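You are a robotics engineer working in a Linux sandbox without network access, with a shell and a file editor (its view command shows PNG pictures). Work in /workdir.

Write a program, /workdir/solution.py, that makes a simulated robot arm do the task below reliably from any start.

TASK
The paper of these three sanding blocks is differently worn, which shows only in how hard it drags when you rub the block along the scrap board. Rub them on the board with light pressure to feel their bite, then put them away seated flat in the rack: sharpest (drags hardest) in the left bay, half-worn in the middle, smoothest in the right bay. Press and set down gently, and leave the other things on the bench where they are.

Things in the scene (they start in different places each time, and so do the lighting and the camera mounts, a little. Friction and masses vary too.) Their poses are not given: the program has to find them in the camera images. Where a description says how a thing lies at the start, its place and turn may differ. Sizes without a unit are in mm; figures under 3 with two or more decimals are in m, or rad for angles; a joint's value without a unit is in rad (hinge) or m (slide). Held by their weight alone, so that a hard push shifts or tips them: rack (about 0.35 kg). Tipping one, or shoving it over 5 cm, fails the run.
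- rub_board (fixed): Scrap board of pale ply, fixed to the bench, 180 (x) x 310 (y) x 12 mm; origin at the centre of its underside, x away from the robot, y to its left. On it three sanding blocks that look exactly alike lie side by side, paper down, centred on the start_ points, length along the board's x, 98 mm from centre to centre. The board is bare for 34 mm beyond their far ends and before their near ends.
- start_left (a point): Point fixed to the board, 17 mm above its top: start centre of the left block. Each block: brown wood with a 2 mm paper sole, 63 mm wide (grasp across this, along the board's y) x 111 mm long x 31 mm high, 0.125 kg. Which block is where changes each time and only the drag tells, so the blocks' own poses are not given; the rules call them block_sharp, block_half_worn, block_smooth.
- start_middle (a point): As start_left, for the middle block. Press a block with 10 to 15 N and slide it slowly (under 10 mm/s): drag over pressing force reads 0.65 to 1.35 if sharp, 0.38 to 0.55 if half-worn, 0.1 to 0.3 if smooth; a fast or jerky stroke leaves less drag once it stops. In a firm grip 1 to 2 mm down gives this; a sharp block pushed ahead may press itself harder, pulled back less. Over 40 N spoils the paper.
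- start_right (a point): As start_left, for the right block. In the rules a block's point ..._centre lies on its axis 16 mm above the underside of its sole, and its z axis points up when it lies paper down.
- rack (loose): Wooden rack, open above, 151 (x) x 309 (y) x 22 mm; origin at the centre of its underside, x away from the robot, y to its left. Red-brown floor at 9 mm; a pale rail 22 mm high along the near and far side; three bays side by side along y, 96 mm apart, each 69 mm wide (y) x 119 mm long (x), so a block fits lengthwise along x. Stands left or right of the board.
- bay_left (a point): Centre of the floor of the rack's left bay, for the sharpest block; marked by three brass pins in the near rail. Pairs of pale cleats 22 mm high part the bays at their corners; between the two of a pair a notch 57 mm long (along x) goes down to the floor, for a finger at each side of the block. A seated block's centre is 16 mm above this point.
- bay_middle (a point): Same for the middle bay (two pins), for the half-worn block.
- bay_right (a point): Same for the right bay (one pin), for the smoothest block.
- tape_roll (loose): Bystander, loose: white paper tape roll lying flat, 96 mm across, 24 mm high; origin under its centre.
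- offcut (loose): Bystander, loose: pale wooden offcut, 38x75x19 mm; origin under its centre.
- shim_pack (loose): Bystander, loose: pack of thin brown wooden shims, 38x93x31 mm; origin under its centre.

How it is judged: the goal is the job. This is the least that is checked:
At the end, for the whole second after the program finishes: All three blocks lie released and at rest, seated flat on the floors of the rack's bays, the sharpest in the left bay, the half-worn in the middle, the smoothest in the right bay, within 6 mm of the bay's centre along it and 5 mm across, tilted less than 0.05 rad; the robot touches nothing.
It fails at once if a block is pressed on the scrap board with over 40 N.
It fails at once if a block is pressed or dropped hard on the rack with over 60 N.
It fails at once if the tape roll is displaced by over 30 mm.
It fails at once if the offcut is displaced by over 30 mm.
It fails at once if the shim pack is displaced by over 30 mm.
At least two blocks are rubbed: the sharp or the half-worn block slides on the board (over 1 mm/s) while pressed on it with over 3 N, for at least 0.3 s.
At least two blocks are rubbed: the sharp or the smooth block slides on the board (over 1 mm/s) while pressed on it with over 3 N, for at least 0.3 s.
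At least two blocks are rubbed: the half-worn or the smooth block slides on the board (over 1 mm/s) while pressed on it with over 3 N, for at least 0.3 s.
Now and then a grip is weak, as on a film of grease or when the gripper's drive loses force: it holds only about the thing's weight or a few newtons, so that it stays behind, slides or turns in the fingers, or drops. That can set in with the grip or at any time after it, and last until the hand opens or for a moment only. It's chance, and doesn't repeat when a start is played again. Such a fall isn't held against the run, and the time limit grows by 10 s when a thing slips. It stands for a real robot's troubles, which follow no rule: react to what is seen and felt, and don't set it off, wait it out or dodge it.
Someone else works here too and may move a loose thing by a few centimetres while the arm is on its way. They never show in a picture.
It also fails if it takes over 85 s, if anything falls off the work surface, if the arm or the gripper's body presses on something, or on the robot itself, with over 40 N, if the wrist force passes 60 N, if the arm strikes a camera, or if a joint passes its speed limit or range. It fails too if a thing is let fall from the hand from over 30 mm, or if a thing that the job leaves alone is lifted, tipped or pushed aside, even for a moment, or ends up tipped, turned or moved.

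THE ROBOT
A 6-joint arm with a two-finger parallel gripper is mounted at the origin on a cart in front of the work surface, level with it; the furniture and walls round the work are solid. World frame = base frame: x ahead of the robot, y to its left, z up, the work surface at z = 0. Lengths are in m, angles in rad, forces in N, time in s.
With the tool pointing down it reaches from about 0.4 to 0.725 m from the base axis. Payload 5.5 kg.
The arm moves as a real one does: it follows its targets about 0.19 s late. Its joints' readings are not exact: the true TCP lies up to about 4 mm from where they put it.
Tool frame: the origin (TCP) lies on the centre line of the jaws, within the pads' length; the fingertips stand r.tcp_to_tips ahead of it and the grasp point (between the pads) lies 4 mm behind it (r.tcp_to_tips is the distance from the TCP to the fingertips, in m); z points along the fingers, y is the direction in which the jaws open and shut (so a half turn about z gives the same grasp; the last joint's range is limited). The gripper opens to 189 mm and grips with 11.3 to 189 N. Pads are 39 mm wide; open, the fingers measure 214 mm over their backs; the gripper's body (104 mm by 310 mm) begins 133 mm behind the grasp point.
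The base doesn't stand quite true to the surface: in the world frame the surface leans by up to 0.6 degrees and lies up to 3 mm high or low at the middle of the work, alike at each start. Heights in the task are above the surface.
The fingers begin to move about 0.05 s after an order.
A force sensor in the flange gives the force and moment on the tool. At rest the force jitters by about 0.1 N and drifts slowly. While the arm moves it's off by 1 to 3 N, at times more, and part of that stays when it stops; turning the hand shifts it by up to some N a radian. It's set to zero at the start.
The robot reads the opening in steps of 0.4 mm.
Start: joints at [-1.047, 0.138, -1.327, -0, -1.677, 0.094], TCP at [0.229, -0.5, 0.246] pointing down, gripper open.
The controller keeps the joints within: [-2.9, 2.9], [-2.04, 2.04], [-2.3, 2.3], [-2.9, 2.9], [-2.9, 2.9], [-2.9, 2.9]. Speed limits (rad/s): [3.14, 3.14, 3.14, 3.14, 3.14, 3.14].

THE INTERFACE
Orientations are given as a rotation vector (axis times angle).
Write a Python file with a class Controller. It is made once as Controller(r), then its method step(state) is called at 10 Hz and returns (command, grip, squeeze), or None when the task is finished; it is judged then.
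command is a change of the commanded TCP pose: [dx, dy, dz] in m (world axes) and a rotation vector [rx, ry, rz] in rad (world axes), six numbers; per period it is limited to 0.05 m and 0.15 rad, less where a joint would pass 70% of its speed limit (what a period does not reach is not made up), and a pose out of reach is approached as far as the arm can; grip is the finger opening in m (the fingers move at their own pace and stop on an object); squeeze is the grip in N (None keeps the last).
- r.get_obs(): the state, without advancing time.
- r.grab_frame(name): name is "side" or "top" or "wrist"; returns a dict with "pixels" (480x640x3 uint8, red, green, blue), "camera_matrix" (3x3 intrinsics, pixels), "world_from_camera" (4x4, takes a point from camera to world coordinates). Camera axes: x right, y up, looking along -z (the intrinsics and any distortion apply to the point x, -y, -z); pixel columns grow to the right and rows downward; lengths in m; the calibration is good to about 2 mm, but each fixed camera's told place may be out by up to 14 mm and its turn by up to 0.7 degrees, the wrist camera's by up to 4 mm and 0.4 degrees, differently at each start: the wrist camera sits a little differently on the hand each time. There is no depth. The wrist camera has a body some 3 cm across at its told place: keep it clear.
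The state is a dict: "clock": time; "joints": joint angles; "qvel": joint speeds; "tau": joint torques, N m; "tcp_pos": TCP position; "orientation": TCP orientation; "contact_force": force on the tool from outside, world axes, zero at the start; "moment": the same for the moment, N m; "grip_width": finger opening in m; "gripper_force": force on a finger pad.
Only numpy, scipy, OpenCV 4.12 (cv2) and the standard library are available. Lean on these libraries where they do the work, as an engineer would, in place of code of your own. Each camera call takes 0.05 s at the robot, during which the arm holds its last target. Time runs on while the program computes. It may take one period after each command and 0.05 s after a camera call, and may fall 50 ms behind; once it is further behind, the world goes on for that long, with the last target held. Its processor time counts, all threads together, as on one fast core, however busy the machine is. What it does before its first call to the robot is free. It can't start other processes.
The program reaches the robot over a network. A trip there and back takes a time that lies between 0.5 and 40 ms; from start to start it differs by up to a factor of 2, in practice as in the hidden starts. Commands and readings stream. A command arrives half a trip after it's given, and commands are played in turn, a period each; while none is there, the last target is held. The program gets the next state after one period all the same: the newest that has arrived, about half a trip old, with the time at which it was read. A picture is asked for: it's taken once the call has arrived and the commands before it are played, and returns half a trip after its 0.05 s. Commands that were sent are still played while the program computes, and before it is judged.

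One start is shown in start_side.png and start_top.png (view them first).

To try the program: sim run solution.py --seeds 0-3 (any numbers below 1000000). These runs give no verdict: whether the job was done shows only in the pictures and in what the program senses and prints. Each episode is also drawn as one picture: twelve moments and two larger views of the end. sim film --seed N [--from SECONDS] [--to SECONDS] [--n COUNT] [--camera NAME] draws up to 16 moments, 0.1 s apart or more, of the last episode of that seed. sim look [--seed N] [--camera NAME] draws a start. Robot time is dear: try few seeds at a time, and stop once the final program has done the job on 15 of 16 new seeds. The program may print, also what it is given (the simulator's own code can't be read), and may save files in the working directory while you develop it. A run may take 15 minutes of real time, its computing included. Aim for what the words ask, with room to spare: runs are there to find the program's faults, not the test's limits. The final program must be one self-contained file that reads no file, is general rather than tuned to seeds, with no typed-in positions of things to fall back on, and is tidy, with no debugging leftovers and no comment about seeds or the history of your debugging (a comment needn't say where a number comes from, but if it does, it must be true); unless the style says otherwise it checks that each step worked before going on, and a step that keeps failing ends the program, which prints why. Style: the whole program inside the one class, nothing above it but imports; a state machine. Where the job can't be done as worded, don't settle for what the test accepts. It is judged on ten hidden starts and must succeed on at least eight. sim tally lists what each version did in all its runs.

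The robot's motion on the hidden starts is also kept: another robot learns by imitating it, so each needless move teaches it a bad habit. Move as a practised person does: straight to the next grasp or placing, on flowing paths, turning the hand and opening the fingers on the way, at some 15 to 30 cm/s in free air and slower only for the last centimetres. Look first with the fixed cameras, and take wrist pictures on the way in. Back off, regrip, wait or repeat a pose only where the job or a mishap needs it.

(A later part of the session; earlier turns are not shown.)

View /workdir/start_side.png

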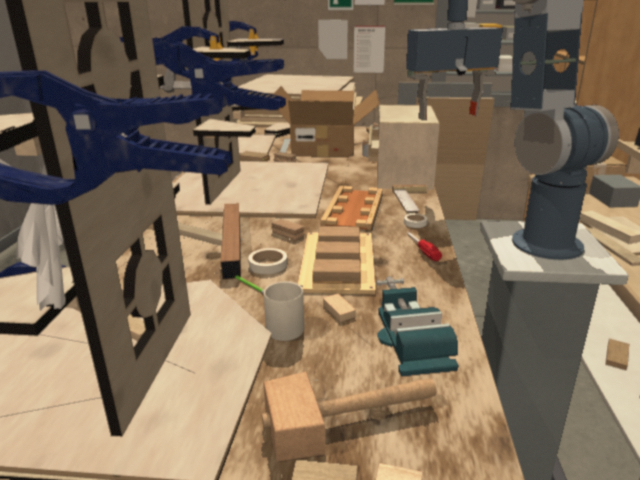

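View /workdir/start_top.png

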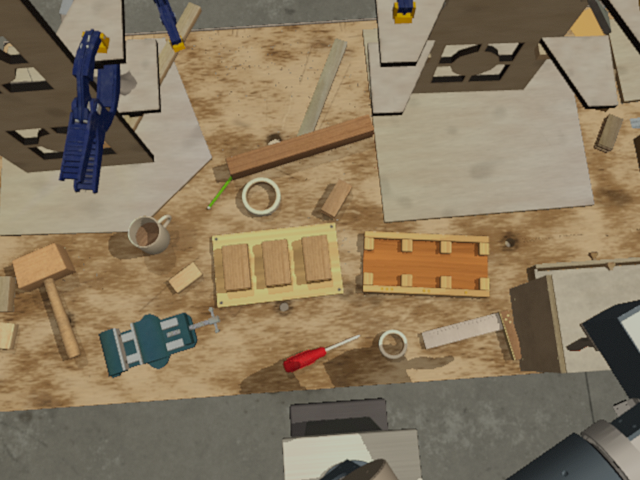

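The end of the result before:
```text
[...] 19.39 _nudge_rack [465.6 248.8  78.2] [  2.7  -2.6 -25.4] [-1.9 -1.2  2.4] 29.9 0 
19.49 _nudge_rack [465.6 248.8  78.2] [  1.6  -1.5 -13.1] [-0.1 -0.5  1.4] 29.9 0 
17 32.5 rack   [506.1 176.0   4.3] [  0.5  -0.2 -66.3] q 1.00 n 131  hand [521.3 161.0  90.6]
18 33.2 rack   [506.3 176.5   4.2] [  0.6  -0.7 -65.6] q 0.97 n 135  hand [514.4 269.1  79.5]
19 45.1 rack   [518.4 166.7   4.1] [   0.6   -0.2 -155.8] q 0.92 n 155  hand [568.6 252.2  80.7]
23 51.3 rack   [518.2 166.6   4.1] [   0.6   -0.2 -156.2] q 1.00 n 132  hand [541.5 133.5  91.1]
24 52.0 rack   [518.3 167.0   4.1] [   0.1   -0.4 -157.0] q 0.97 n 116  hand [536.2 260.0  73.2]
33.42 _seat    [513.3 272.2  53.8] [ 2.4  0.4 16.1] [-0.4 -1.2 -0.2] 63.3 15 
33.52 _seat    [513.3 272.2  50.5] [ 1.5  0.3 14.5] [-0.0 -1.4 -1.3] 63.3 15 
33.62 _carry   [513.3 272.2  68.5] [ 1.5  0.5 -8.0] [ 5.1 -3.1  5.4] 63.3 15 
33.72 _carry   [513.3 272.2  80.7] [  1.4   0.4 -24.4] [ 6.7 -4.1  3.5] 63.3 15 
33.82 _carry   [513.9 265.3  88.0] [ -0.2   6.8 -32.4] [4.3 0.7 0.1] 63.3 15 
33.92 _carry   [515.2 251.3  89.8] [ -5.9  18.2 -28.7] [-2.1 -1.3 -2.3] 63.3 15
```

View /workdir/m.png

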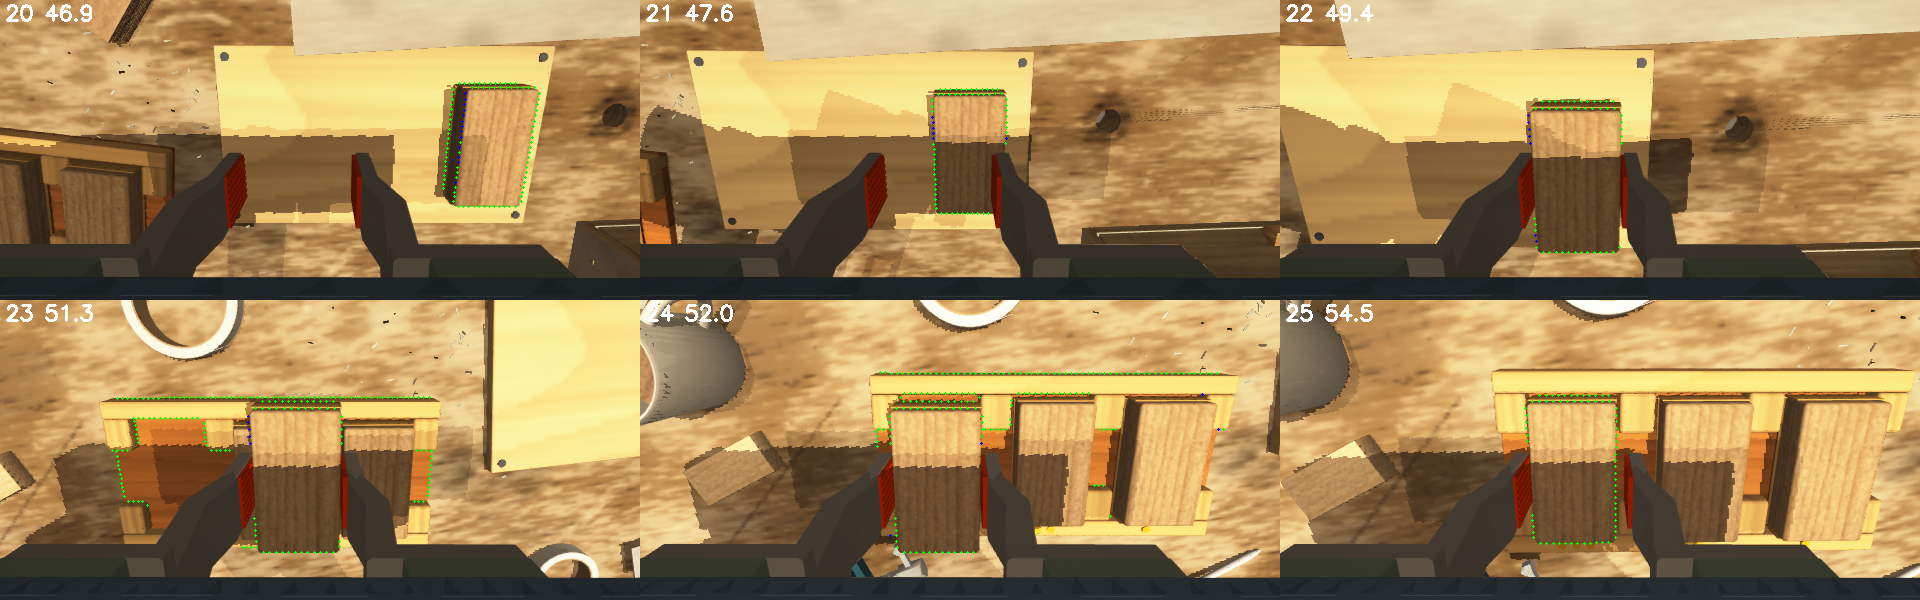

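```bash
cd /workdir && wc -l solution.py && sed -n 1,470p solution.py
```

```bash
cd /workdir && sed -n 470,1000p solution.py; cat ed.py wrap.py
```

```text
877 solution.py
from itertools import permutations

import cv2
import numpy as np
from scipy.optimize import linprog
from scipy.spatial.transform import Rotation


class Controller:
    """Rubs three sanding blocks on the scrap board and racks them by how hard they drag.

    A state machine: survey, then for each block reach, lower, grip, press, rub, carry, seat,
    release and leave. A block that gets away is looked for (recover) and fetched again.
    Poses are 4x4 matrices with z up; a block's origin is the centre of its sole.
    """

    PERIOD = 0.1

    # The things, in m.
    BLOCK = np.array([0.111, 0.063, 0.031])
    BOARD = np.array([0.180, 0.310, 0.012])
    BLOCK_PITCH = 0.098
    BAY_PITCH = 0.096
    FLOOR = 0.009
    RAIL = 0.022
    ROUNDING = 0.0015  # a rounded top edge shows this much lower
    GRADES = ("sharp", "half-worn", "smooth")  # in the order of the bays, from the left
    DRAG_BANDS = ((0.6, np.inf), (0.36, 0.68), (0.0, 0.44))  # overlapping, to allow for sensor error
    BLOCK_WEIGHT = 1.23

    # Handling, in m, s and N.
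    OPENING = 0.081  # to take a block; the fingers fit between it and its neighbours
    RELEASE = 0.070  # to leave one; no wider than needed, as tools may stand close to the rack
    TIP_HEIGHT = 0.009  # of the fingertips above the sole of a held block
    SQUEEZE = 15.0
    SPEED = 0.28
    CLIMB = 0.2
    ACCELERATION = 0.7
    PRESS = 12.0
    RUB_SPEED = 0.008
    STROKE = 0.012
    TOUCH = 4.0
    TRIES = 5

    # Spread allowed in a fit: x, y, z, roll, pitch, yaw.
    TILTED = (0.008, 0.008, 0.003, 0.04, 0.04, 0.1)

    def __init__(self, r):
        cv2.setNumThreads(1)
        self._build_models()
        self.r = r
        self.grasp_height = self.TIP_HEIGHT + r.tcp_to_tips
        self.obs = r.get_obs()
        self.hand = self._hand_pose(self.obs)
        self.target = np.r_[self.hand[:3, 3], self._yaw(self.hand)]  # commanded x, y, z, yaw
        self.velocity = np.zeros(4)
        self.opening = self.OPENING
        self.forces = []
        self.nudge = None  # how far the rack is to be slid back, if it must
        self.wood = None  # the blocks' colour in the wrist camera
        self.block = None  # the block being dealt with
        self.held = None  # its pose in the hand, while it is gripped
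        self._enter(self._survey)

    def step(self, state):
        self.obs, self.hand = state, self._hand_pose(state)
        self.forces = self.forces[-3:] + [np.array(state["contact_force"])]
        while self.state is not None:
            velocity = self.state()  # None: the state has handed over to another
            if velocity is not None:
                self.ticks += 1
                self.velocity = np.array(velocity, float)
                move = self.velocity * self.PERIOD
                self.target += move
                return [*move[:3], 0.0, 0.0, move[3]], self.opening, self.SQUEEZE
        return None

    def _enter(self, state):
        self.state, self.ticks = state, 0

    def _stop(self, reason):
        print(reason)
        self.state = None

    def _retry(self, trouble):
        """Counts a mishap with the present block; ends the program if it keeps coming back."""
        count = self.block["mishaps"][trouble] = self.block["mishaps"].get(trouble, 0) + 1
        if count >= self.TRIES:
            self._stop(f"Giving up: {trouble}, {count} times.")
            return False
        print(f"{self.obs['clock']:.1f} s: {trouble}; trying again.")
        return True

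    # -------------------------------------------------------------------- states

    def _survey(self):
        """Finds board and rack in the top camera and checks the wrist camera against the pads."""
        if not self._calibrate_wrist():
            return self._retake("the finger pads are not seen in the wrist camera")
        view, poses = self._view(self.r.grab_frame("top")), []
        for name, model in (("board", self.board_model), ("rack", self.rack_model)):
            turns = np.radians(np.arange(-35, 36, 5))
            pose = self._search(view, model, self._pose(x=0.56), (0.17, 0.38), turns, cell=0.0035)[0]
            pose, quality = self._fit(view, model, pose, (0.01, 0.01, 0, 0, 0, 0.05), (4, 3, 2))
            if quality < 0.5:
                return self._retake(f"the {name} is not seen in the top camera")
            poses.append(pose)
        self.board, self.rack = poses
        self.board_seen = False
        # Nearest to the rack first, so that no block is carried over one still on the board.
        side = np.sign(self.rack[1, 3] - self.board[1, 3])
        self.blocks = [{"start": self._pose(y=k * side * self.BLOCK_PITCH, z=self.BOARD[2]), "drag": None,
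                        "bay": None, "seated": False, "fallen": False, "shift": 0.0, "mishaps": {}} for k in (1, 0, -1)]
        self._lay_out_blocks()
        self.block = self.blocks[0]
        self.start = self.target.copy()
        self._set_out(self._reach, clear=0.0)

    def _retake(self, trouble):
        return np.zeros(4) if self.ticks + 1 < self.TRIES else self._stop(f"Giving up: {trouble}.")

    def _set_out(self, state, clear, looks=(0.13, 0.006)):
        """Begins a trip. The hand moves sideways once it is above the height clear, and takes
        a wrist picture at each of the distances from its goal in looks."""
        self.clear, self.looks = clear, list(looks)
        self._enter(state)

    def _reach(self):
        """Brings the open hand over the block, refining its pose from wrist pictures on the way."""
        goal = self._grasp_goal()
        distance = np.linalg.norm(goal[:2] - self.target[:2])
        turned = abs(goal[3] - self._yaw(self.hand)) < 0.15
        if self.looks and distance < self.looks[0] and self.target[2] >= self.clear and (turned or self.looks[1:]):
            if self._sight_block(self._wrist_view()) or len(self.looks) > 1:
                self.looks.pop(0)
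            else:
                return self._begin_recovery("the block is not where it was")
            goal = self._grasp_goal()
        elif not self.looks and distance < 0.004:
            self.bias, self.clear = np.mean(self.forces, axis=0), 0.0
            return self._enter(self._lower)
        if self.hand[2, 3] > self.clear:
            self.opening = self.OPENING
        hover = goal[2] + 0.042
        height = hover + min(0.45 * distance, 0.02 if self.board_seen else 0.2)
        if not self.board_seen:  # tall things stand round the start: stay high until away from it
            away = np.linalg.norm(self.target[:2] - self.start[:2])
            height = max(height, self.start[2] + 0.035 - 1.2 * max(away - 0.16, 0.0))
            if self.ticks < 2:
                goal[[0, 1, 3]] = self.start[[0, 1, 3]]
        return self._glide(goal, height)

    def _lower(self):
        """Lowers the fingers on both sides of the block; slowly at the end where it fell among other things."""
        goal = self._grasp_goal()
        if self._force()[2] > 8:
            self.block["fallen"] = True
            return self._let_go("a finger landed on something")
        if np.linalg.norm(self.hand[:3, 3] - goal[:3]) < 0.003:
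            return self._close()
        creep = self.block["fallen"] and self.target[2] - goal[2] < 0.012
        return self._glide(goal, goal[2], climb=0.01 if creep else 0.04 if self.block["fallen"] else 0.09)

    def _close(self):
        self.opening = self.BLOCK[1] - 0.008
        self._enter(self._grip)

    def _grip(self):
        """Closes the fingers, and checks that they hold something as wide as a block."""
        if self.ticks == 1:
            self.bias = np.mean(self.forces[-3:], axis=0)
        spare = self.obs["grip_width"] - self.BLOCK[1]
        if self.ticks >= 4 and -0.0015 < spare < (0.009 if self.block["fallen"] else 0.002) and not self._drive_weak():
            self.grip_level = self.hand[2, 3]
            held = np.linalg.inv(self.hand) @ self.block["pose"]
            self._note_held(held)
            if self.block["bay"] is None:
                return self._enter(self._press)
            if spare > 0.002:  # pinched by its edges: it is laid flat on the board first
                self.held = held
            return self._lift(putting_back=spare > 0.002)
        if self._hand_empty() or self.ticks > 7:
            return self._let_go("the fingers did not get a firm hold")
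        return np.zeros(4)

    def _press(self):
        """Builds up a light pressure on the board."""
        if self._grip_gives() or self.ticks > 60:
            return self._let_go("the grip gave way")
        if self._force()[2] > 0.6 * self.PRESS:
            self.readings = {-1: [], 1: []}
            return self._enter(self._rub)
        return [0, 0, self._hold_pressure(), 0]

    def _rub(self):
        """One slow stroke along the board and one back, so that the sensor's offset cancels out.

        The strokes swing the arm about its base. Strokes away from it would reverse shoulder and
        elbow, which break loose at different moments and jab the block into the board."""
        if self._grip_gives():
            return self._let_go("the grip gave way")
        steps = round(self.STROKE / (self.RUB_SPEED * self.PERIOD))
        force, radius = self._force(), np.linalg.norm(self.target[:2])
        axis = np.array([-self.target[1], self.target[0], 0]) / radius
        stroke, phase = divmod(self.ticks - 3, steps)  # the arm follows about three periods late
        if stroke >= 0 and phase >= 6 and force[2] > 0.5 * self.PRESS:
            way = 2 * stroke - 1
            self.readings[way].append(-way * (force @ axis) / (force[2] + self.BLOCK_WEIGHT))
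        if self.ticks >= 2 * steps + 1:
            return self._grade()
        turn = (-1 if self.ticks < steps else 1) * self.RUB_SPEED * self.PERIOD / radius
        move = self._apply(self._pose(yaw=turn), self.target[:3]) - self.target[:3]
        return [*move[:2] / self.PERIOD, self._hold_pressure(), turn / self.PERIOD]

    def _grade(self):
        """Works out which bays the drags felt so far leave for each block."""
        if min(map(len, self.readings.values())) < 3:
            return self._let_go("the pressure did not hold during the stroke")
        self.block["drag"] = np.mean([np.median(values) for values in self.readings.values()])
        print(f"{self.obs['clock']:.1f} s: drag {self.block['drag']:.2f}.")
        orders = [bays for bays in permutations(range(3)) if self._fits_drags(bays)]
        if not orders:
            return self._let_go("the drag fits no free bay")
        for block, bays in zip(self.blocks, zip(*orders)):
            if block["drag"] is not None and len(set(bays)) == 1:
                block["bay"] = bays[0]
        if self.block["bay"] is not None:
            return self._lift()
        self._open_hand(self.RELEASE)  # between two grades: it waits until another block has been felt
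        return self._enter(self._move_on)

    def _fits_drags(self, bays):
        felt = sorted((bay, block["drag"]) for bay, block in zip(bays, self.blocks) if block["drag"] is not None)
        return (all(block["bay"] in (None, bay) for bay, block in zip(bays, self.blocks))
                and all(self.DRAG_BANDS[bay][0] < drag < self.DRAG_BANDS[bay][1] for bay, drag in felt)
                and all(left[1] > right[1] for left, right in zip(felt, felt[1:])))

    def _move_on(self):
        """Sets out for the next block that can be rubbed or racked."""
        if self.obs["grip_width"] < self.BLOCK[1] + 0.003:
            return self._await_opening()
        waiting = [block for block in self.blocks
                   if not block["seated"] and (block["drag"] is None or block["bay"] is not None)]
        if not waiting:
            return self._enter(self._finish)
        self.block = waiting[0]
        return self._set_out(self._reach, self.clear)

    def _await_opening(self):
        return np.zeros(4) if self.ticks < 15 else self._stop("Giving up: the fingers do not open.")

    def _open_hand(self, opening):
        """Opens the fingers round a block that rests on something, and notes where it is left."""
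        if self.held is not None:
            self.block["pose"] = self.hand @ self.held
        self.opening, self.held = opening, None
        self.clear = self.block["pose"][2, 3] + self.BLOCK[2] + self.r.tcp_to_tips + 0.008

    def _lift(self, putting_back=False):
        self.rack_seen, self.putting_back = False, putting_back
        self._set_out(self._carry, self.target[2] + 0.022, looks=() if putting_back else (np.inf, 0.08))

    def _carry(self):
        """Takes the block over its bay, watching both the rack and the block in the fingers."""
        if self._hand_empty():
            return self._lose_block()
        goal = self._seat_goal()
        distance = np.linalg.norm(goal[:2] - self.target[:2])
        if self.looks and distance < self.looks[0] and self.hand[2, 3] > self.grip_level + 0.006:
            view = self._wrist_view()
            self._sight_held(view)
            if self.looks.pop(0) < np.inf:
                self.rack_seen = self._sight_rack(view)
            elif (view["hand"] @ self.held)[2, 3] < self.block["pose"][2, 3] + 0.002:
                return self._let_go("the block stayed behind")
            goal = self._seat_goal()
        elif not self.looks and distance < 0.001 and abs(goal[3] - self.target[3]) < 0.01:
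            self.looks, self.clear = [] if self.putting_back else [0.009], 0.0
            return self._enter(self._seat)
        # Low, yet so that a block sliding out of the fingers clears the rails and the other blocks.
        height = goal[2] + self.RAIL - self.FLOOR + 0.012 + min(0.8 * distance, 0.015)
        if any(other is not self.block and self._in_the_way(other, goal) for other in self.blocks):
            height = goal[2] + self.BLOCK[2] + 0.027
        self.clear = min(self.clear, height - 0.002)
        return self._glide(goal, height)

    def _seat(self):
        """Lowers the block until it touches, after a last picture from above the rails."""
        if self._hand_empty():
            return self._lose_block()
        goal = self._seat_goal()
        gap, left = self.hand[2, 3] - goal[2], self.target[2] - goal[2]
        if self.ticks < 3:
            self.bias = np.mean(self.forces[:-1], axis=0)
        touching = self._force()[2] > self.TOUCH
        if touching and gap > 0.005 and not self.putting_back:
            return self._put_back()
        if touching or gap < -0.009:
            print("touch %.1f" % (gap*1e3))
            self._open_hand(self.RELEASE)
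            self._enter(self._release)
            return self._recoil(0.0)
        if self.looks and np.linalg.norm(goal[:2] - self.hand[:2, 3]) < self.looks[0]:
            self.looks = []
            view = self._wrist_view()
            self._sight_held(view)
            if not (self._sight_rack(view) or self.rack_seen):
                return self._hover_again() if self._retry("the rack is not seen") else None
            if np.linalg.norm(self._seat_goal()[:3] - goal[:3]) > 0.006:
                return self._hover_again()
            goal = self._seat_goal()
        climb = np.interp(left, (0.0, 0.005, 0.015, 0.03), (0.006, 0.018, 0.018, 0.05))
        return self._glide(goal, goal[2] - 0.02, climb=climb)

    def _hover_again(self):
        self._set_out(self._carry, self._seat_goal()[2] + 0.021, looks=())
        return self._recoil(0.005)

    def _release(self):
        """Waits for the fingers to come off the block."""
        if self.obs["grip_width"] < self.BLOCK[1] + 0.003 and self.ticks < 5:
            return np.zeros(4)
        self.velocity[:] = 0
        if not self.putting_back:
            return self._enter(self._leave)
        self.block["pose"], self.block["fallen"] = self.board @ self.block["start"], False
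        return self._enter(self._regrip) if self.nudge is None else self._begin_nudge()

    def _leave(self):
        """Rises out of the rack and checks in a picture that the block is seated."""
        if self.target[2] < self.clear:
            return self._glide(self.target, self.clear + 0.025)
        if self._sight_seated(self._wrist_view()):
            return self._count_seated()
        return self._begin_recovery("the block is not seated")

    def _count_seated(self):
        self.block["seated"] = True
        print(f"{self.obs['clock']:.1f} s: the {self.GRADES[self.block['bay']]} block is in its bay.")
        self._enter(self._move_on)

    def _finish(self):
        if self.ticks > 3 and not self.velocity.any():
            return self._stop("All three blocks are in their bays.")
        return self._glide(self.target, self.clear + 0.025)

    # ------------------------------------------------------------------- mishaps

    def _let_go(self, trouble):
        """Opens the hand where it is, to take the block afresh."""
        self._open_hand(self.OPENING)
        if not self._retry(trouble):
            return None
        self._enter(self._regrip)
        return self._recoil(0.005) if self.hand[2, 3] - self.target[2] > 0.003 else None

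    def _put_back(self):
        """Something is in the way at the bay, so the block goes back on the board for now.

        A rack that has been shifted is then nudged back; otherwise the block is taken by one end."""
        if not self._retry("the way into the bay is blocked"):
            return None
        offset = self._pose(y=(1 - self.block["bay"]) * self.BAY_PITCH)
        self.nudge = (self.rack_home @ offset - self.rack @ offset)[:2, 3]
        if np.linalg.norm(self.nudge) < 0.012:
            self.nudge = None
            self.block["shift"] = -0.045 if self.block["shift"] > 0 else 0.045
        self.putting_back = True
        self._set_out(self._carry, self.hand[2, 3] + 0.015, looks=())
        return self._recoil(0.008)

    def _begin_nudge(self):
        """Plans the points and speeds that dip the fingers into the empty bay and slide the rack along."""
        bay, distance = self._bay_pose(self.block["bay"]), np.linalg.norm(self.nudge)
        end = 0.032 * np.sign(self.nudge @ bay[:2, 0])
        spot = np.r_[self._apply(bay, np.array([end, 0, 0.005 + self.r.tcp_to_tips])), self._yaw(bay)]
        push = np.r_[self.nudge / distance * (min(distance, 0.025) + 0.008), 0, 0]  # with the fingers' play
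        up = np.array([0, 0, 1, 0])
        self.route = [(spot + 0.055 * up, self.SPEED), (spot + 0.012 * up, 0.06), (spot, 0.01),
                      (spot + push, 0.03), (spot + 0.9 * push + 0.055 * up, 0.15)]
        self.nudge = None
        self._enter(self._nudge_rack)

    def _nudge_rack(self):
        """Follows the route, cutting a leg short if it meets resistance, then looks where the rack is."""
        goal, speed = self.route[0]
        if self.hand[2, 3] > self.clear:
            self.opening, self.clear = 0.03, 0.0
        if len(self.route) == 5:
            self.bias = np.mean(self.forces, axis=0)
        elif len(self.route) > 1 and (self._force()[2] > 8 or np.linalg.norm(self._force()) > 18):
            self.route = [(np.r_[self.hand[:2, 3], self.route[-1][0][2:]], 0.15)]
            return self._recoil(0.008)
        if np.linalg.norm(goal[:3] - self.hand[:3, 3]) > (0.003 if len(self.route) < 5 else 0.005):
            return self._glide(goal, goal[2], speed, min(speed, self.CLIMB))
        self.route.pop(0)
        if not self.route:
            self._sight_rack(self._wrist_view())
            self._set_out(self._reach, 0.0)
        return None

    def _regrip(self):
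        """Takes hold again: at once if the fingers still flank the block, or else from above."""
        self.opening = self.OPENING
        if self.obs["grip_width"] < self.OPENING - 0.003:
            return self._await_opening()
        if not self._sight_block(self._wrist_view()):
            return self._enter(self._recover)
        offset = np.abs(self._grasp_goal() - np.r_[self.hand[:3, 3], self.target[3]])
        if np.all(offset < (0.005, 0.005, 0.004, 0.05)) and not self.block["fallen"]:
            return self._close()
        return self._set_out(self._reach, self.clear, looks=(0.006,))

    def _lose_block(self):
        self.block["pose"], self.held = self.hand @ self.held, None
        self.opening = self.OPENING
        self._begin_recovery("the block fell from the fingers")
        return self._recoil(0.02) if self.state else None

    def _begin_recovery(self, trouble):
        if self._retry(trouble):
            self._enter(self._recover)

    def _recover(self):
        """Rises, with the fingers wide open and out of the picture, to see where the block has got to."""
        self.clear = 0.07
        goal = np.r_[self.block["pose"][:2, 3], 0.12, self.target[3]]
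        if self.hand[2, 3] > self.clear:
            self.opening = 0.18
        if np.linalg.norm(goal[:3] - self.hand[:3, 3]) > 0.005 or self.obs["grip_width"] < 0.175:
            return self._glide(goal, goal[2]) if self.ticks < 40 else self._stop("Giving up: the arm is stuck.")
        view = self._wrist_view()
        self._sight_rack(view)
        if self.block["bay"] is not None and self._sight_seated(view):
            return self._count_seated()
        if not self._find_block(view):
            return self._begin_recovery("the block is not to be seen")
        self.block["fallen"] = True
        self.opening = self.OPENING
        return self._set_out(self._reach, self.clear, looks=(0.006,))

    # -------------------------------------------------------------------- motion

    def _glide(self, goal, height, speed=SPEED, climb=CLIMB):
        """A velocity that heads for the goal's x, y and yaw and for a height, with limited acceleration."""
        def pace(distance, top, acceleration):
            step = acceleration * self.PERIOD
            return min(top, np.sqrt(step ** 2 / 4 + 2 * acceleration * distance) - step / 2, distance / self.PERIOD)

        gap, rise, turn = goal[:2] - self.target[:2], height - self.target[2], goal[3] - self.target[3]
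        distance = np.linalg.norm(gap)
        wanted = np.zeros(4)
        if self.target[2] >= self.clear:
            wanted[:2] = gap / max(distance, 1e-9) * pace(distance, speed, 0.7 * self.ACCELERATION)
            wanted[3] = np.sign(turn) * pace(abs(turn), 0.9, 2.0)
        wanted[2] = np.sign(rise) * pace(abs(rise), climb, 0.7 * self.ACCELERATION)
        change, limit = wanted - self.velocity, self.ACCELERATION * self.PERIOD
        change[:2] *= min(1.0, limit / max(np.linalg.norm(change[:2]), 1e-9))
        change[2:] = np.clip(change[2:], (-limit, -0.3), (limit, 0.3))
        velocity = self.velocity + change
        return velocity * (np.abs(velocity) > 1e-6)

    def _recoil(self, height):
        """A velocity that cancels what is left of a descent at once, and backs off by a height."""
        return [*self.velocity[:2] / 2, max(self.hand[2, 3] + height - self.target[2], 0) / self.PERIOD, 0]

    def _grasp_goal(self):
        """Where to grip: for a fallen block, where the fingers get deepest without landing on anything."""
        pose, fallen, choices = self.block["pose"], self.block["fallen"], []
        across = self.OPENING / 2 + np.array([-0.002, 0.006, 0.015])
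```

```text
        across = self.OPENING / 2 + np.array([-0.002, 0.006, 0.015])
        footprint = self._corners(np.linspace(-0.022, 0.022, 5), np.r_[across, -across], (0.0,))
        for shift in (0.0, 0.015, -0.015, 0.03, -0.03, 0.045, -0.045) if fallen else (self.block["shift"],):
            x, y, _ = self._apply(pose, np.array([shift, 0, self.BLOCK[2] / 2]))
            # Off the middle, the fingers must stay above the rack's cleats when the block is set down.
            tips = self._apply(pose, np.array([shift, 0, 0.017 if shift else self.TIP_HEIGHT]))[2]
            sides = self._apply(pose, self._corners((shift,), self.BLOCK[1] * np.array([-0.5, 0.5]), self.BLOCK[2:]))
            if fallen:
                ground = self._ground(self._apply(self._pose(x, y, 0, self._yaw(pose)), footprint)).max()
                tips = max(min(tips, sides[:, 2].min() - 0.014), ground + 0.004)
            hold = min(sides[:, 2].min() - tips, 0.014)
            choices.append((hold - 0.1 * abs(shift), np.array([x, y, tips + self.r.tcp_to_tips, self._yaw(pose)])))
        return max(choices, key=lambda choice: choice[0])[1]

    def _ground(self, points):
        """For each point, the height of the highest known thing under it, apart from the present block."""
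        boxes = [(self.board, self.BOARD), (self.rack, (0.151, 0.309, self.FLOOR))]
        for side in (-1, 1):
            boxes.append((self.rack @ self._pose(x=side * 0.0675), (0.016, 0.309, self.RAIL)))
            boxes += [(self.rack @ self._pose(side * 0.044, y), (0.031, width, self.RAIL))
                      for y, width in ((-0.1425, 0.024), (-0.048, 0.027), (0.048, 0.027), (0.1425, 0.024))]
        boxes += [(self._block_pose(other), self.BLOCK) for other in self.blocks if other is not self.block]
        bench = self.rack[2, 3]
        return np.max([np.where(self._over(pose, points, np.array(size) / 2), pose[2, 3] + size[2], bench)
                       for pose, size in boxes], axis=0)

    def _rest_pose(self, pose):
        """How a block whose top is seen at this pose lies on the known things: as low as they let it."""
        top = self._apply(pose, np.array([0, 0, self.BLOCK[2]]))
        sole = self._corners(np.linspace(-0.052, 0.052, 14), np.linspace(-0.028, 0.028, 9), (0.0,))
        heading = self._pose(yaw=self._yaw(pose))
        for _ in range(2):
            plane = linprog([0, 0, 1], -np.c_[sole[:, :2], np.ones(len(sole))], -self._ground(self._apply(pose, sole)),
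                            bounds=[(-0.6, 0.6), (-0.6, 0.6), (None, None)]).x
            pose = heading.copy()
            pose[:3, :3] = heading[:3, :3] @ Rotation.from_rotvec(np.arctan([plane[1], -plane[0], 0])).as_matrix()
            pose[:3, 3] = *(top - self.BLOCK[2] * pose[:3, 2])[:2], plane[2]
        return pose

    def _over(self, pose, points, reach):
        """Which points are over a rectangle that reaches this far from a pose."""
        return np.all(np.abs(self._apply(np.linalg.inv(pose), points))[:, :2] < reach[:2], axis=1)

    def _bay_pose(self, bay):
        return self.rack @ self._pose(y=(1 - bay) * self.BAY_PITCH, z=self.FLOOR)

    def _seat_goal(self):
        """Where the hand is when the held block's lowest edge comes down at its place."""
        place = self.board @ self.block["start"] if self.putting_back else self._bay_pose(self.block["bay"])
        lowest = self._apply(self.held, self._block_corners())[:, 2].min()
        return np.r_[self._apply(place, np.array([-self.held[0, 3], 0, -lowest])), self._yaw(place)]

    def _in_the_way(self, other, goal):
        """Whether the rest of the trip to the goal takes the held block over another."""
        path = np.linspace(self.target[:3], goal[:3], 30)
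        return self._over(self._block_pose(other), path, self.BLOCK + 0.016).any()

    def _force(self):
        return self.forces[-1] - self.bias

    def _hold_pressure(self):
        return np.clip(0.00015 * (self._force()[2] - self.PRESS), -0.002, 0.004)

    def _drive_weak(self):
        return self.obs["gripper_force"] < 0.6 * self.SQUEEZE

    def _grip_gives(self):
        """While pressing: whether the fingers have lost force or slide down the block."""
        return self._drive_weak() or self.grip_level - self.hand[2, 3] > 0.0012

    def _hand_empty(self):
        return self.obs["grip_width"] < self.BLOCK[1] - 0.004

    # ------------------------------------------------------------ wrist pictures

    def _calibrate_wrist(self):
        """Finds how the wrist camera really sits by fitting the outline of the red finger pads."""
        view = self._view(self.r.grab_frame("wrist"))
        points, along = [], []
        for y in np.array([-0.5, 0.5]) * self.obs["grip_width"]:
            for s in np.linspace(0.1, 0.9, 15):  # the edge at the tip, and the upright one nearest the robot
                points += [(0.0185 * (2 * s - 1), y, -0.005), (-0.0185, y, 0.039 * s - 0.005)]
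                along += [(1.0, 0, 0), (0, 0, 1.0)]
        seen, quality = self._fit_edges(view, np.array(points), np.array(along), np.float32([3, 0, 0]), 40, self.hand,
                                        (0.005, 0.005, 0.005, 0, 0, 0), (12, 6, 3, 2))
        self.told_mount = np.linalg.inv(self.hand) @ view["camera"]
        self.mount = np.linalg.inv(seen) @ view["camera"]
        return quality > 0.7

    def _wrist_view(self):
        """A wrist picture with the gripper blanked out, and the hand's pose when it was taken."""
        view = self._view(self.r.grab_frame("wrist"))
        hand = view["hand"] = view["camera"] @ np.linalg.inv(self.told_mount)
        view["camera"] = hand @ self.mount
        view["clear"][378:] = 0
        half = self.obs["grip_width"] / 2
        for side in (-1, 1):
            pad = self._corners((-0.02, 0.02), side * (half + np.array([0, 0.012])), (-0.008, 0.045))
            root = self._corners((-0.02, 0.02), side * (half + np.array([0, 0.036])), (0.11,))
            slide = self._corners((-0.02, 0.025), side * (half + np.array([0.005, 0.1])), (0.11, 0.13))
            view = self._hide(view, self._apply(hand, np.vstack([pad, root])), 3)
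            view = self._hide(view, self._apply(hand, slide), 3)
        return view

    def _lay_out_blocks(self):
        for block in self.blocks:
            block["pose"] = self.board @ block["start"]

    def _block_pose(self, block):
        return self._bay_pose(block["bay"]) if block["seated"] else block["pose"]

    def _block_corners(self):
        return self._corners(*(self.BLOCK[:2, None] * (-0.5, 0.5)), (0.0, self.BLOCK[2]))

    def _track(self, view, model, pose, freedom):
        """Finds a thing again, even if it has been shifted by a few centimetres."""
        match = self._search(view, model, pose, (0.05, 0.05), np.radians(np.arange(-12, 13, 4)))[0]
        return self._fit(view, model, match, freedom)

    def _sight_block(self, view):
        if not self.board_seen:
            pose, quality = self._track(view, self.board_model, self.board, (0.01, 0.01, 0.005, 0.003, 0.003, 0.05))
            if quality < 0.5:
                return False
            self.rack[:2, 3] += pose[:2, 3] - self.board[:2, 3]  # the top camera's error is alike for both
            self.board, self.board_seen, self.rack_home = pose, True, self.rack
            self._lay_out_blocks()
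        if self.block["fallen"]:
            pose, quality = self._fit(view, self.block_model, self.block["pose"], self.TILTED)
        else:
            pose, quality = self._track(view, self.block_model, self.block["pose"], (0.01, 0.01, 0.002, 0, 0, 0.05))
        self.note("block", view, pose, quality)
        seen = quality > (0.4 if np.linalg.norm(pose[:2, 3] - self.block["pose"][:2, 3]) < 0.008 else 0.55)
        if seen:
            self.block["pose"] = pose
            if self.wood is None:
                self.wood = np.median(self._top_colours(view, pose), axis=0)
        return seen

    def _find_block(self, view):
        """Looks for a block that has fallen, and may lie askew or tilted."""
        for block in self.blocks:
            if block is not self.block:
                view = self._hide(view, self._apply(self._block_pose(block), 0.9 * self._block_corners()), 1)
        guess = self._pose(*self.block["pose"][:2, 3], 0.012, self._yaw(self.rack))
        matches = self._search(view, self.block_model, guess, (0.08, 0.14), np.radians(np.arange(-90, 90, 7.5)), 8)
        found = []
        for match in [match for match in matches if self._wood_share(view, match) > 0.5][:3]:
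            for aside in (0.0, -0.005, 0.005, -0.01, 0.01):  # a few millimetres decide what it leans on
                start = self._rest_pose(match @ self._pose(y=aside))
                pose, quality = self._fit(view, self.block_model, start, self.TILTED, (6, 4, 3, 2))
                found.append((quality * self._wood_share(view, pose), pose))
        score, pose = max(found, key=lambda item: item[0], default=(0.0, None))
        if pose is not None:
            self._fit(view, self.block_model, pose, (0, 0, 0, 0, 0, 0), (2,))
            self.note("found", view, pose, score)
        if score > 0.5:
            self.block["pose"] = pose
        return score > 0.5

    def _top_colours(self, view, pose):
        """The colour ratios at points spread over the unhidden part of a block's top."""
        points = self._corners(np.linspace(-0.048, 0.048, 12), np.linspace(-0.025, 0.025, 7), self.BLOCK[2:])
        at = self._project(view, self._apply(pose, points))[None].astype(np.float32)
        colours = cv2.remap(view["image"], at, None, cv2.INTER_LINEAR)[0, :, :2]
        return colours[cv2.remap(view["clear"], at, None, cv2.INTER_NEAREST)[0] > 0]

    def _wood_share(self, view, pose):
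        """How much of a supposed block's top has the colour of the blocks."""
        colours = self._top_colours(view, pose)
        return np.sum(np.all(np.abs(colours - self.wood) < (0.1, 0.2), axis=1)) / max(len(colours), 40)

    def _sight_held(self, view):
        """Measures how the block sits in the fingers, where it may have slid or turned."""
        def fit(start, turn=0.06):
            return self._fit(view, self.block_model, view["hand"] @ start, (0.005, 0.001, 0.005, 0, turn, 0.005))

        pose, quality = fit(self.held, 0.01)
        if quality < 0.75:
            starts = [self._pose(z=-drop) @ self.held @ self._pitch(pitch)
                      for drop in (0, 0.007, 0.014, 0.021) for pitch in (-0.3, -0.15, 0, 0.15, 0.3)]
            pose, quality = max(map(fit, starts), key=lambda result: result[1])
            fit(np.linalg.inv(view["hand"]) @ pose)
        self.note("held", view, np.linalg.inv(view["hand"]) @ pose, quality, self.held)
        if quality > 0.7:
            self._note_held(np.linalg.inv(view["hand"]) @ pose)

    def _note_held(self, pose):
        """The jaws centre and square the block; a pitch counts only when it is clearly there."""
        pitch = -np.arcsin(pose[2, 0])
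        self.held = self._pose(x=pose[0, 3], z=pose[2, 3]) @ self._pitch(pitch if abs(pitch) > 0.08 else 0.0)

    def _sight_rack(self, view):
        if self.held is not None:
            view = self._hide(view, self._apply(view["hand"] @ self.held, self._block_corners()), 3)
        for block in self.blocks:
            if block["seated"]:
                view = self._hide(view, self._apply(self._block_pose(block), self._block_corners()), 2)
        rise = 0.0004 if any(block["seated"] for block in self.blocks) else 0.004  # only a full view gives its height
        pose, quality = self._track(view, self.rack_model, self.rack, (0.01, 0.01, rise, 0.003, 0.003, 0.05))
        self.note("rack", view, pose, quality)
        if quality > 0.5:
            self.rack = pose
            return True
        return False

    def _sight_seated(self, view):
        bay = self._bay_pose(self.block["bay"])
        pose, quality = self._fit(view, self.block_model, bay, (0.004, 0.004, 0.004, 0.04, 0.04, 0.03))
        self.note("seated", view, np.linalg.inv(bay) @ pose, quality)
        ends = [self._fit(view, end, pose, np.zeros(6), (3,))[1] for end in self.block_ends]
        print("ends", np.round(ends, 2))
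        return quality > 0.6 and min(ends) > 0.3 and self._wood_share(view, pose) > 0.7 and self._in_bay(pose)

    def _in_bay(self, pose):
        offset = np.linalg.inv(self._bay_pose(self.block["bay"])) @ pose
        return (np.all(np.abs(offset[:2, 3]) < (0.006, 0.005)) and offset[2, 3] < 0.004
                and offset[2, 2] > np.cos(0.07) and abs(offset[1, 0]) < 0.07)

    # ------------------------------------------------------------------ geometry

    @staticmethod
    def _hand_pose(obs):
        """The TCP's pose, turned over so that z is up like that of the things."""
        pose = np.eye(4)
        pose[:3, :3] = Rotation.from_rotvec(obs["orientation"]).as_matrix() * (1, -1, -1)
        pose[:3, 3] = obs["tcp_pos"]
        return pose

    @staticmethod
    def _pose(x=0.0, y=0.0, z=0.0, yaw=0.0):
        c, s = np.cos(yaw), np.sin(yaw)
        return np.array([[c, -s, 0, x], [s, c, 0, y], [0, 0, 1, z], [0, 0, 0, 1.0]])

    @staticmethod
    def _pitch(angle):
        c, s = np.cos(angle), np.sin(angle)
        return np.array([[c, 0, s, 0], [0, 1, 0, 0], [-s, 0, c, 0], [0, 0, 0, 1.0]])

    @staticmethod
    def _yaw(pose):
        return np.arctan2(pose[1, 0], pose[0, 0])

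    @staticmethod
    def _apply(pose, points):
        return points @ pose[:3, :3].T + pose[:3, 3]

    @staticmethod
    def _corners(xs, ys, zs):
        return np.array([(x, y, z) for x in xs for y in ys for z in zs])

    @staticmethod
    def _outline(path, z, shown, inset=0.0):
        """Samples along the level edges of upright faces that look to the right of a path.

        Each row: x, y, z, the face's normal (2), and when the edge shows: 1 while the camera
        sees the face, -1 while it does not, 0 always."""
        rows = []
        for a, b in zip(np.array(path), np.array(path)[1:]):
            length = np.linalg.norm(b - a)
            along = (b - a) / length
            normal = np.array([along[1], -along[0]])
            for s in np.linspace(0.005, length - 0.005, max(2, int(length / 0.005))):
                rows.append([*(a + along * s - inset * normal), z, *normal, shown])
        return np.array(rows)

    def _box_outline(self, size):
        ring = np.array([(1, -1), (1, 1), (-1, 1), (-1, -1), (1, -1)]) * size[:2] / 2
        return np.vstack([self._outline(ring, 0.0, 1), self._outline(ring, size[2] - self.ROUNDING, 0)])

    def _wall_outline(self, path, foot, top):
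        return np.vstack([self._outline(path, foot, 1, 0.0002), self._outline(path, top - self.ROUNDING, -1, 0.0003)])

    def _build_models(self):
        block = self._box_outline(self.BLOCK)
        board = [self._box_outline(self.BOARD)]
        board += [block + (0, k * self.BLOCK_PITCH, self.BOARD[2], 0, 0, 0) for k in (-1, 0, 1)]
        # The far half of the rack: the rim of its floor, winding round the cleats, and the outside.
        rim = [(0.0285, 0.1545)]
        for y in (self.BAY_PITCH, 0.0, -self.BAY_PITCH):
            rim += [(0.0285, y + 0.0345), (0.0595, y + 0.0345), (0.0595, y - 0.0345), (0.0285, y - 0.0345)]
        rim.append((0.0285, -0.1545))
        half = np.vstack([self._wall_outline(rim, self.FLOOR, self.RAIL),
                          self._wall_outline([(0.0755, -0.1545), (0.0755, 0.1545)], 0.0, self.RAIL),
                          self._wall_outline([(0.0285, 0.1545), (-0.0285, 0.1545)], 0.0, self.FLOOR)])
        rack = np.vstack([half, half * (-1, -1, 1, -1, -1, 1)])
        # The gains turn a step in (log red/green, log blue/green, log green) into edge strength.
        wood, floor = np.float32([30, 15, 7]), np.float32([12, 0, 0])
        # A model: its outline, the gains, and how many points must be in view for a fit to count.
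        self.block_model = block, wood, 20
        self.block_ends = [(block[block[:, 3] * side > 0.5], wood, 6) for side in (-1, 1)]
        self.board_model = np.vstack(board), wood, 80
        self.rack_model = rack, floor, 60
        # The cameras compress highlights; undoing that keeps colour ratios the same in shadow.
        level = np.arange(256.0)
        linear = np.where(level < 178, level, 178 + 78 * np.arctanh(np.clip((level - 178) / 78, 0, 0.97)))
        self.log_table = np.log(linear + 4).astype(np.float32)

    # -------------------------------------------------------------------- vision

    def _view(self, frame):
        logs = cv2.LUT(frame["pixels"], self.log_table)
        image = cv2.transform(logs, np.float32([[1, -1, 0], [0, -1, 1], [0, 1, 0]]))
        camera = frame["world_from_camera"] @ np.diag([1.0, -1, -1, 1])
        return {"image": cv2.GaussianBlur(image, (0, 0), 0.7), "K": frame["camera_matrix"], "camera": camera,
                "clear": np.ones(image.shape[:2], np.uint8)}

    def _project(self, view, points):
        rays = self._apply(np.linalg.inv(view["camera"]), points) @ view["K"].T
        return rays[:, :2] / np.maximum(rays[:, 2:], 1e-3)

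    def _hide(self, view, points, margin=4):
        """The view with the image of a convex body blanked out."""
        clear = view["clear"].copy()
        hull = cv2.convexHull(self._project(view, points).round().astype(np.int32))
        cv2.fillConvexPoly(clear, hull, 0)
        cv2.polylines(clear, [hull], True, 0, 2 * margin)
        return {**view, "clear": clear}

    def _edges(self, view, outline, pose):
        """Points and directions, in the thing's frame, of the edges that the camera can see."""
        eye = self._apply(np.linalg.inv(pose), view["camera"][:3, 3])
        facing = np.sum((eye[:2] - outline[:, :2]) * outline[:, 3:5], axis=1)
        shown = outline[facing * outline[:, 5] >= 0]
        return shown[:, :3], np.c_[-shown[:, 4], shown[:, 3], np.zeros(len(shown))]

    def _search(self, view, model, guess, reach, turns, count=1, cell=0.002):
        """The best matches of a model's outline within reach of a guess, in a view from above."""
        outline, gains, _ = model
        level = guess[2, 3] + outline[:, 2].max()
        size = int(np.hypot(outline[:, 0], outline[:, 1]).max() / cell) + 12
        shift = np.round(np.array(reach) / cell).astype(int)
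        origin = guess[:2, 3] - (shift + size) * cell
        plane = np.array([[cell, 0, origin[0]], [0, cell, origin[1]], [0, 0, level], [0, 0, 1]])
        warp = view["K"] @ np.linalg.inv(view["camera"])[:3] @ plane
        shape = tuple(2 * (shift + size) + 1)
        image = cv2.warpPerspective(view["image"], warp, shape, flags=cv2.INTER_LINEAR | cv2.WARP_INVERSE_MAP)
        clear = cv2.warpPerspective(view["clear"], warp, shape, flags=cv2.INTER_NEAREST | cv2.WARP_INVERSE_MAP)
        gx, gy = (cv2.Sobel(image, cv2.CV_32F, *d, scale=0.25) * gains for d in ((1, 0), (0, 1)))
        xx, xy, yy = (np.einsum("ijk,ijk->ij", a, b) for a, b in ((gx, gx), (gx, gy), (gy, gy)))
        weight = cv2.erode(clear, np.ones((3, 3), np.uint8)) / (xx + yy + 1)
        field = cv2.GaussianBlur(cv2.merge([(xx - yy) * weight, 2 * xy * weight]), (0, 0), 0.8)
        eye, found = view["camera"][:3, 3], []
        for turn in turns:
            pose = self._pose(*guess[:3, 3], self._yaw(guess) + turn)
            points, along = self._edges(view, outline, pose)
            rays = self._apply(pose, points) - eye
            flat = eye[:2] + rays[:, :2] * (level - eye[2]) / rays[:, 2:]
            cols, rows = np.clip(np.round((flat - pose[:2, 3]) / cell).astype(int) + size, 0, 2 * size).T
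            angle = 2 * (np.arctan2(along[:, 1], along[:, 0]) + self._yaw(pose))
            template = np.zeros((2 * size + 1, 2 * size + 1, 2), np.float32)
            template[rows, cols] = -np.c_[np.cos(angle), np.sin(angle)]
            scores = cv2.matchTemplate(field, template, cv2.TM_CCORR)
            for _ in range(count):
                _, score, _, spot = cv2.minMaxLoc(scores)
                cv2.circle(scores, spot, 10, 0, -1)
                found.append((score, self._pose(*(np.array(spot) - shift) * cell) @ pose))
        best = []
        for _, pose in sorted(found, key=lambda item: -item[0]):
            if len(best) < count and all(np.linalg.norm(pose[:2, 3] - other[:2, 3]) > 0.012 for other in best):
                best.append(pose)
        return best

    def _fit(self, view, model, pose, freedom, windows=(5, 3, 2)):
        """Pull a model onto the picture's edges; freedom is the spread allowed in x, y, z, roll, pitch, yaw.

        Returns the pose and the share of the unhidden outline that lies on an edge."""
        outline, gains, least = model
        return self._fit_edges(view, *self._edges(view, outline, pose), gains, least, pose, freedom, windows)

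    def _fit_edges(self, view, points, along, gains, least, pose, freedom, windows):
        def moved(change):
            delta = np.eye(4)
            delta[:3, :3], delta[:3, 3] = Rotation.from_rotvec(change[3:]).as_matrix(), change[:3]
            return pose @ delta

        def pixels(change, offset=0.0):
            return self._project(view, self._apply(moved(change), points + offset))

        change, stiffness = np.zeros(6), np.diag(1 / np.maximum(freedom, 1e-6) ** 2)
        for window in windows:
            at = pixels(change)
            tangent = pixels(change, 0.001 * along) - at
            tangent /= np.linalg.norm(tangent, axis=1, keepdims=True)
            normal = tangent[:, ::-1] * (1, -1)
            steps = np.arange(-window - 1.5, window + 2, 0.5)
            grid = (at[:, None] + steps[:, None] * normal[:, None]).astype(np.float32)
            seen = cv2.remap(view["clear"], at[:, None].astype(np.float32), None, cv2.INTER_NEAREST)[:, 0] > 0
            if seen.sum() < least:
                return pose, 0.0
            profile = sum(cv2.remap(view["image"], grid + np.float32(k * tangent[:, None]), None, cv2.INTER_LINEAR,
                                    borderMode=cv2.BORDER_REPLICATE) for k in (-2, 0, 2)) / 3
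            strength = np.linalg.norm((profile[:, 4:] - profile[:, :-4]) * gains, axis=2)
            left, middle, right, steps = strength[:, :-2], strength[:, 1:-1], strength[:, 2:], steps[3:-3]
            merit = ((middle >= left) & (middle > right)) * middle ** 2 / (middle ** 2 + 1)
            peak = np.arange(len(at)), np.argmax(merit * np.exp(-0.5 * (steps / window) ** 2), axis=1)
            bend = np.maximum(2 * middle - left - right, 1e-6)[peak]
            offset = steps[peak[1]] + np.clip(0.25 * (right - left)[peak] / bend, -0.25, 0.25)
            merit = merit[peak] * seen
            slope = np.stack([np.sum((pixels(change + 1e-4 * e) - at) * normal, axis=1) / 1e-4 for e in np.eye(6)], 1)
            update = np.zeros(6)
            for scale in (window, window / 2, 0.8, 0.8):
                weight = merit / (1 + ((offset - slope @ update) / scale) ** 2)
                weighted = slope.T * weight / 4
                update = np.linalg.solve(weighted @ slope + stiffness, weighted @ offset - stiffness @ change)
            change += update
        self.dbg = pixels(change), seen, (np.abs(offset - slope @ update) < 1.2) & (merit > 0.25)
        return moved(change), float(np.mean(((np.abs(offset - slope @ update) < 1.2) & (merit > 0.25))[seen]))
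import re
def load(): return open('/workdir/solution.py').read()
def put(s,name,text):
    m=re.search(r'(    @staticmethod\n)?    def %s\(.*?\n(?=\n    (def |@|# ---)|\Z)'%name,s,re.S)
    assert m,name
    return s[:m.start()]+text.strip('\n')+'\n'+s[m.end():]
def rep(s,a,b):
    assert s.count(a)==1,(a,s.count(a)); return s.replace(a,b)
def save(s):
    open('/workdir/solution.py','w').write(s); open('/workdir/dev.py','w').write(s+open('/workdir/wrap.py').read())

import pickle, time, os
_Base = Controller
class _R:
    def __init__(s, r, o): s.r=r; s.o=o; s.tcp_to_tips=r.tcp_to_tips
    def get_obs(s): return s.r.get_obs()
    def grab_frame(s, n):
        f=s.r.grab_frame(n); s.o.frames.append((len(s.o.log),n,f)); return f
class Controller(_Base):
    def __init__(s, r):
        s.frames=[]; s.log=[]; s.notes=[]
        _Base.__init__(s, _R(r, s))
    def _fit_edges(s,*a):
        out=_Base._fit_edges(s,*a); return out
    def note(s, what, view, pose, q, ref=None):
        s.notes.append((len(s.frames)-1,s.obs['clock'],what,pose.copy(),q,getattr(s,'dbg',None),ref,view['hand'],view['clear']))
    def step(s, st):
        t=time.process_time()
        try: c=_Base.step(s, st)
        except Exception:
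            import traceback; print(traceback.format_exc()); c=None
        s.log.append((st, s.state.__name__ if s.state else None, s.target.copy(), getattr(s,'bias',np.zeros(3)), time.process_time()-t))
        if np.linalg.norm(st['contact_force'])>32: print('HIGH',st['clock'],getattr(s.state,"__name__",0),st["contact_force"],st['tcp_pos'])
        if c is None or st['clock']>83:
            n=f'{s.frames[1][2]["pixels"].astype(int)[::16,::16].sum()%100000}'
            print('log',n)
            pickle.dump(dict(frames=s.frames,log=s.log,notes=s.notes),open(f'/workdir/d/r{n}.pkl','wb'))
            return None
        return c
```

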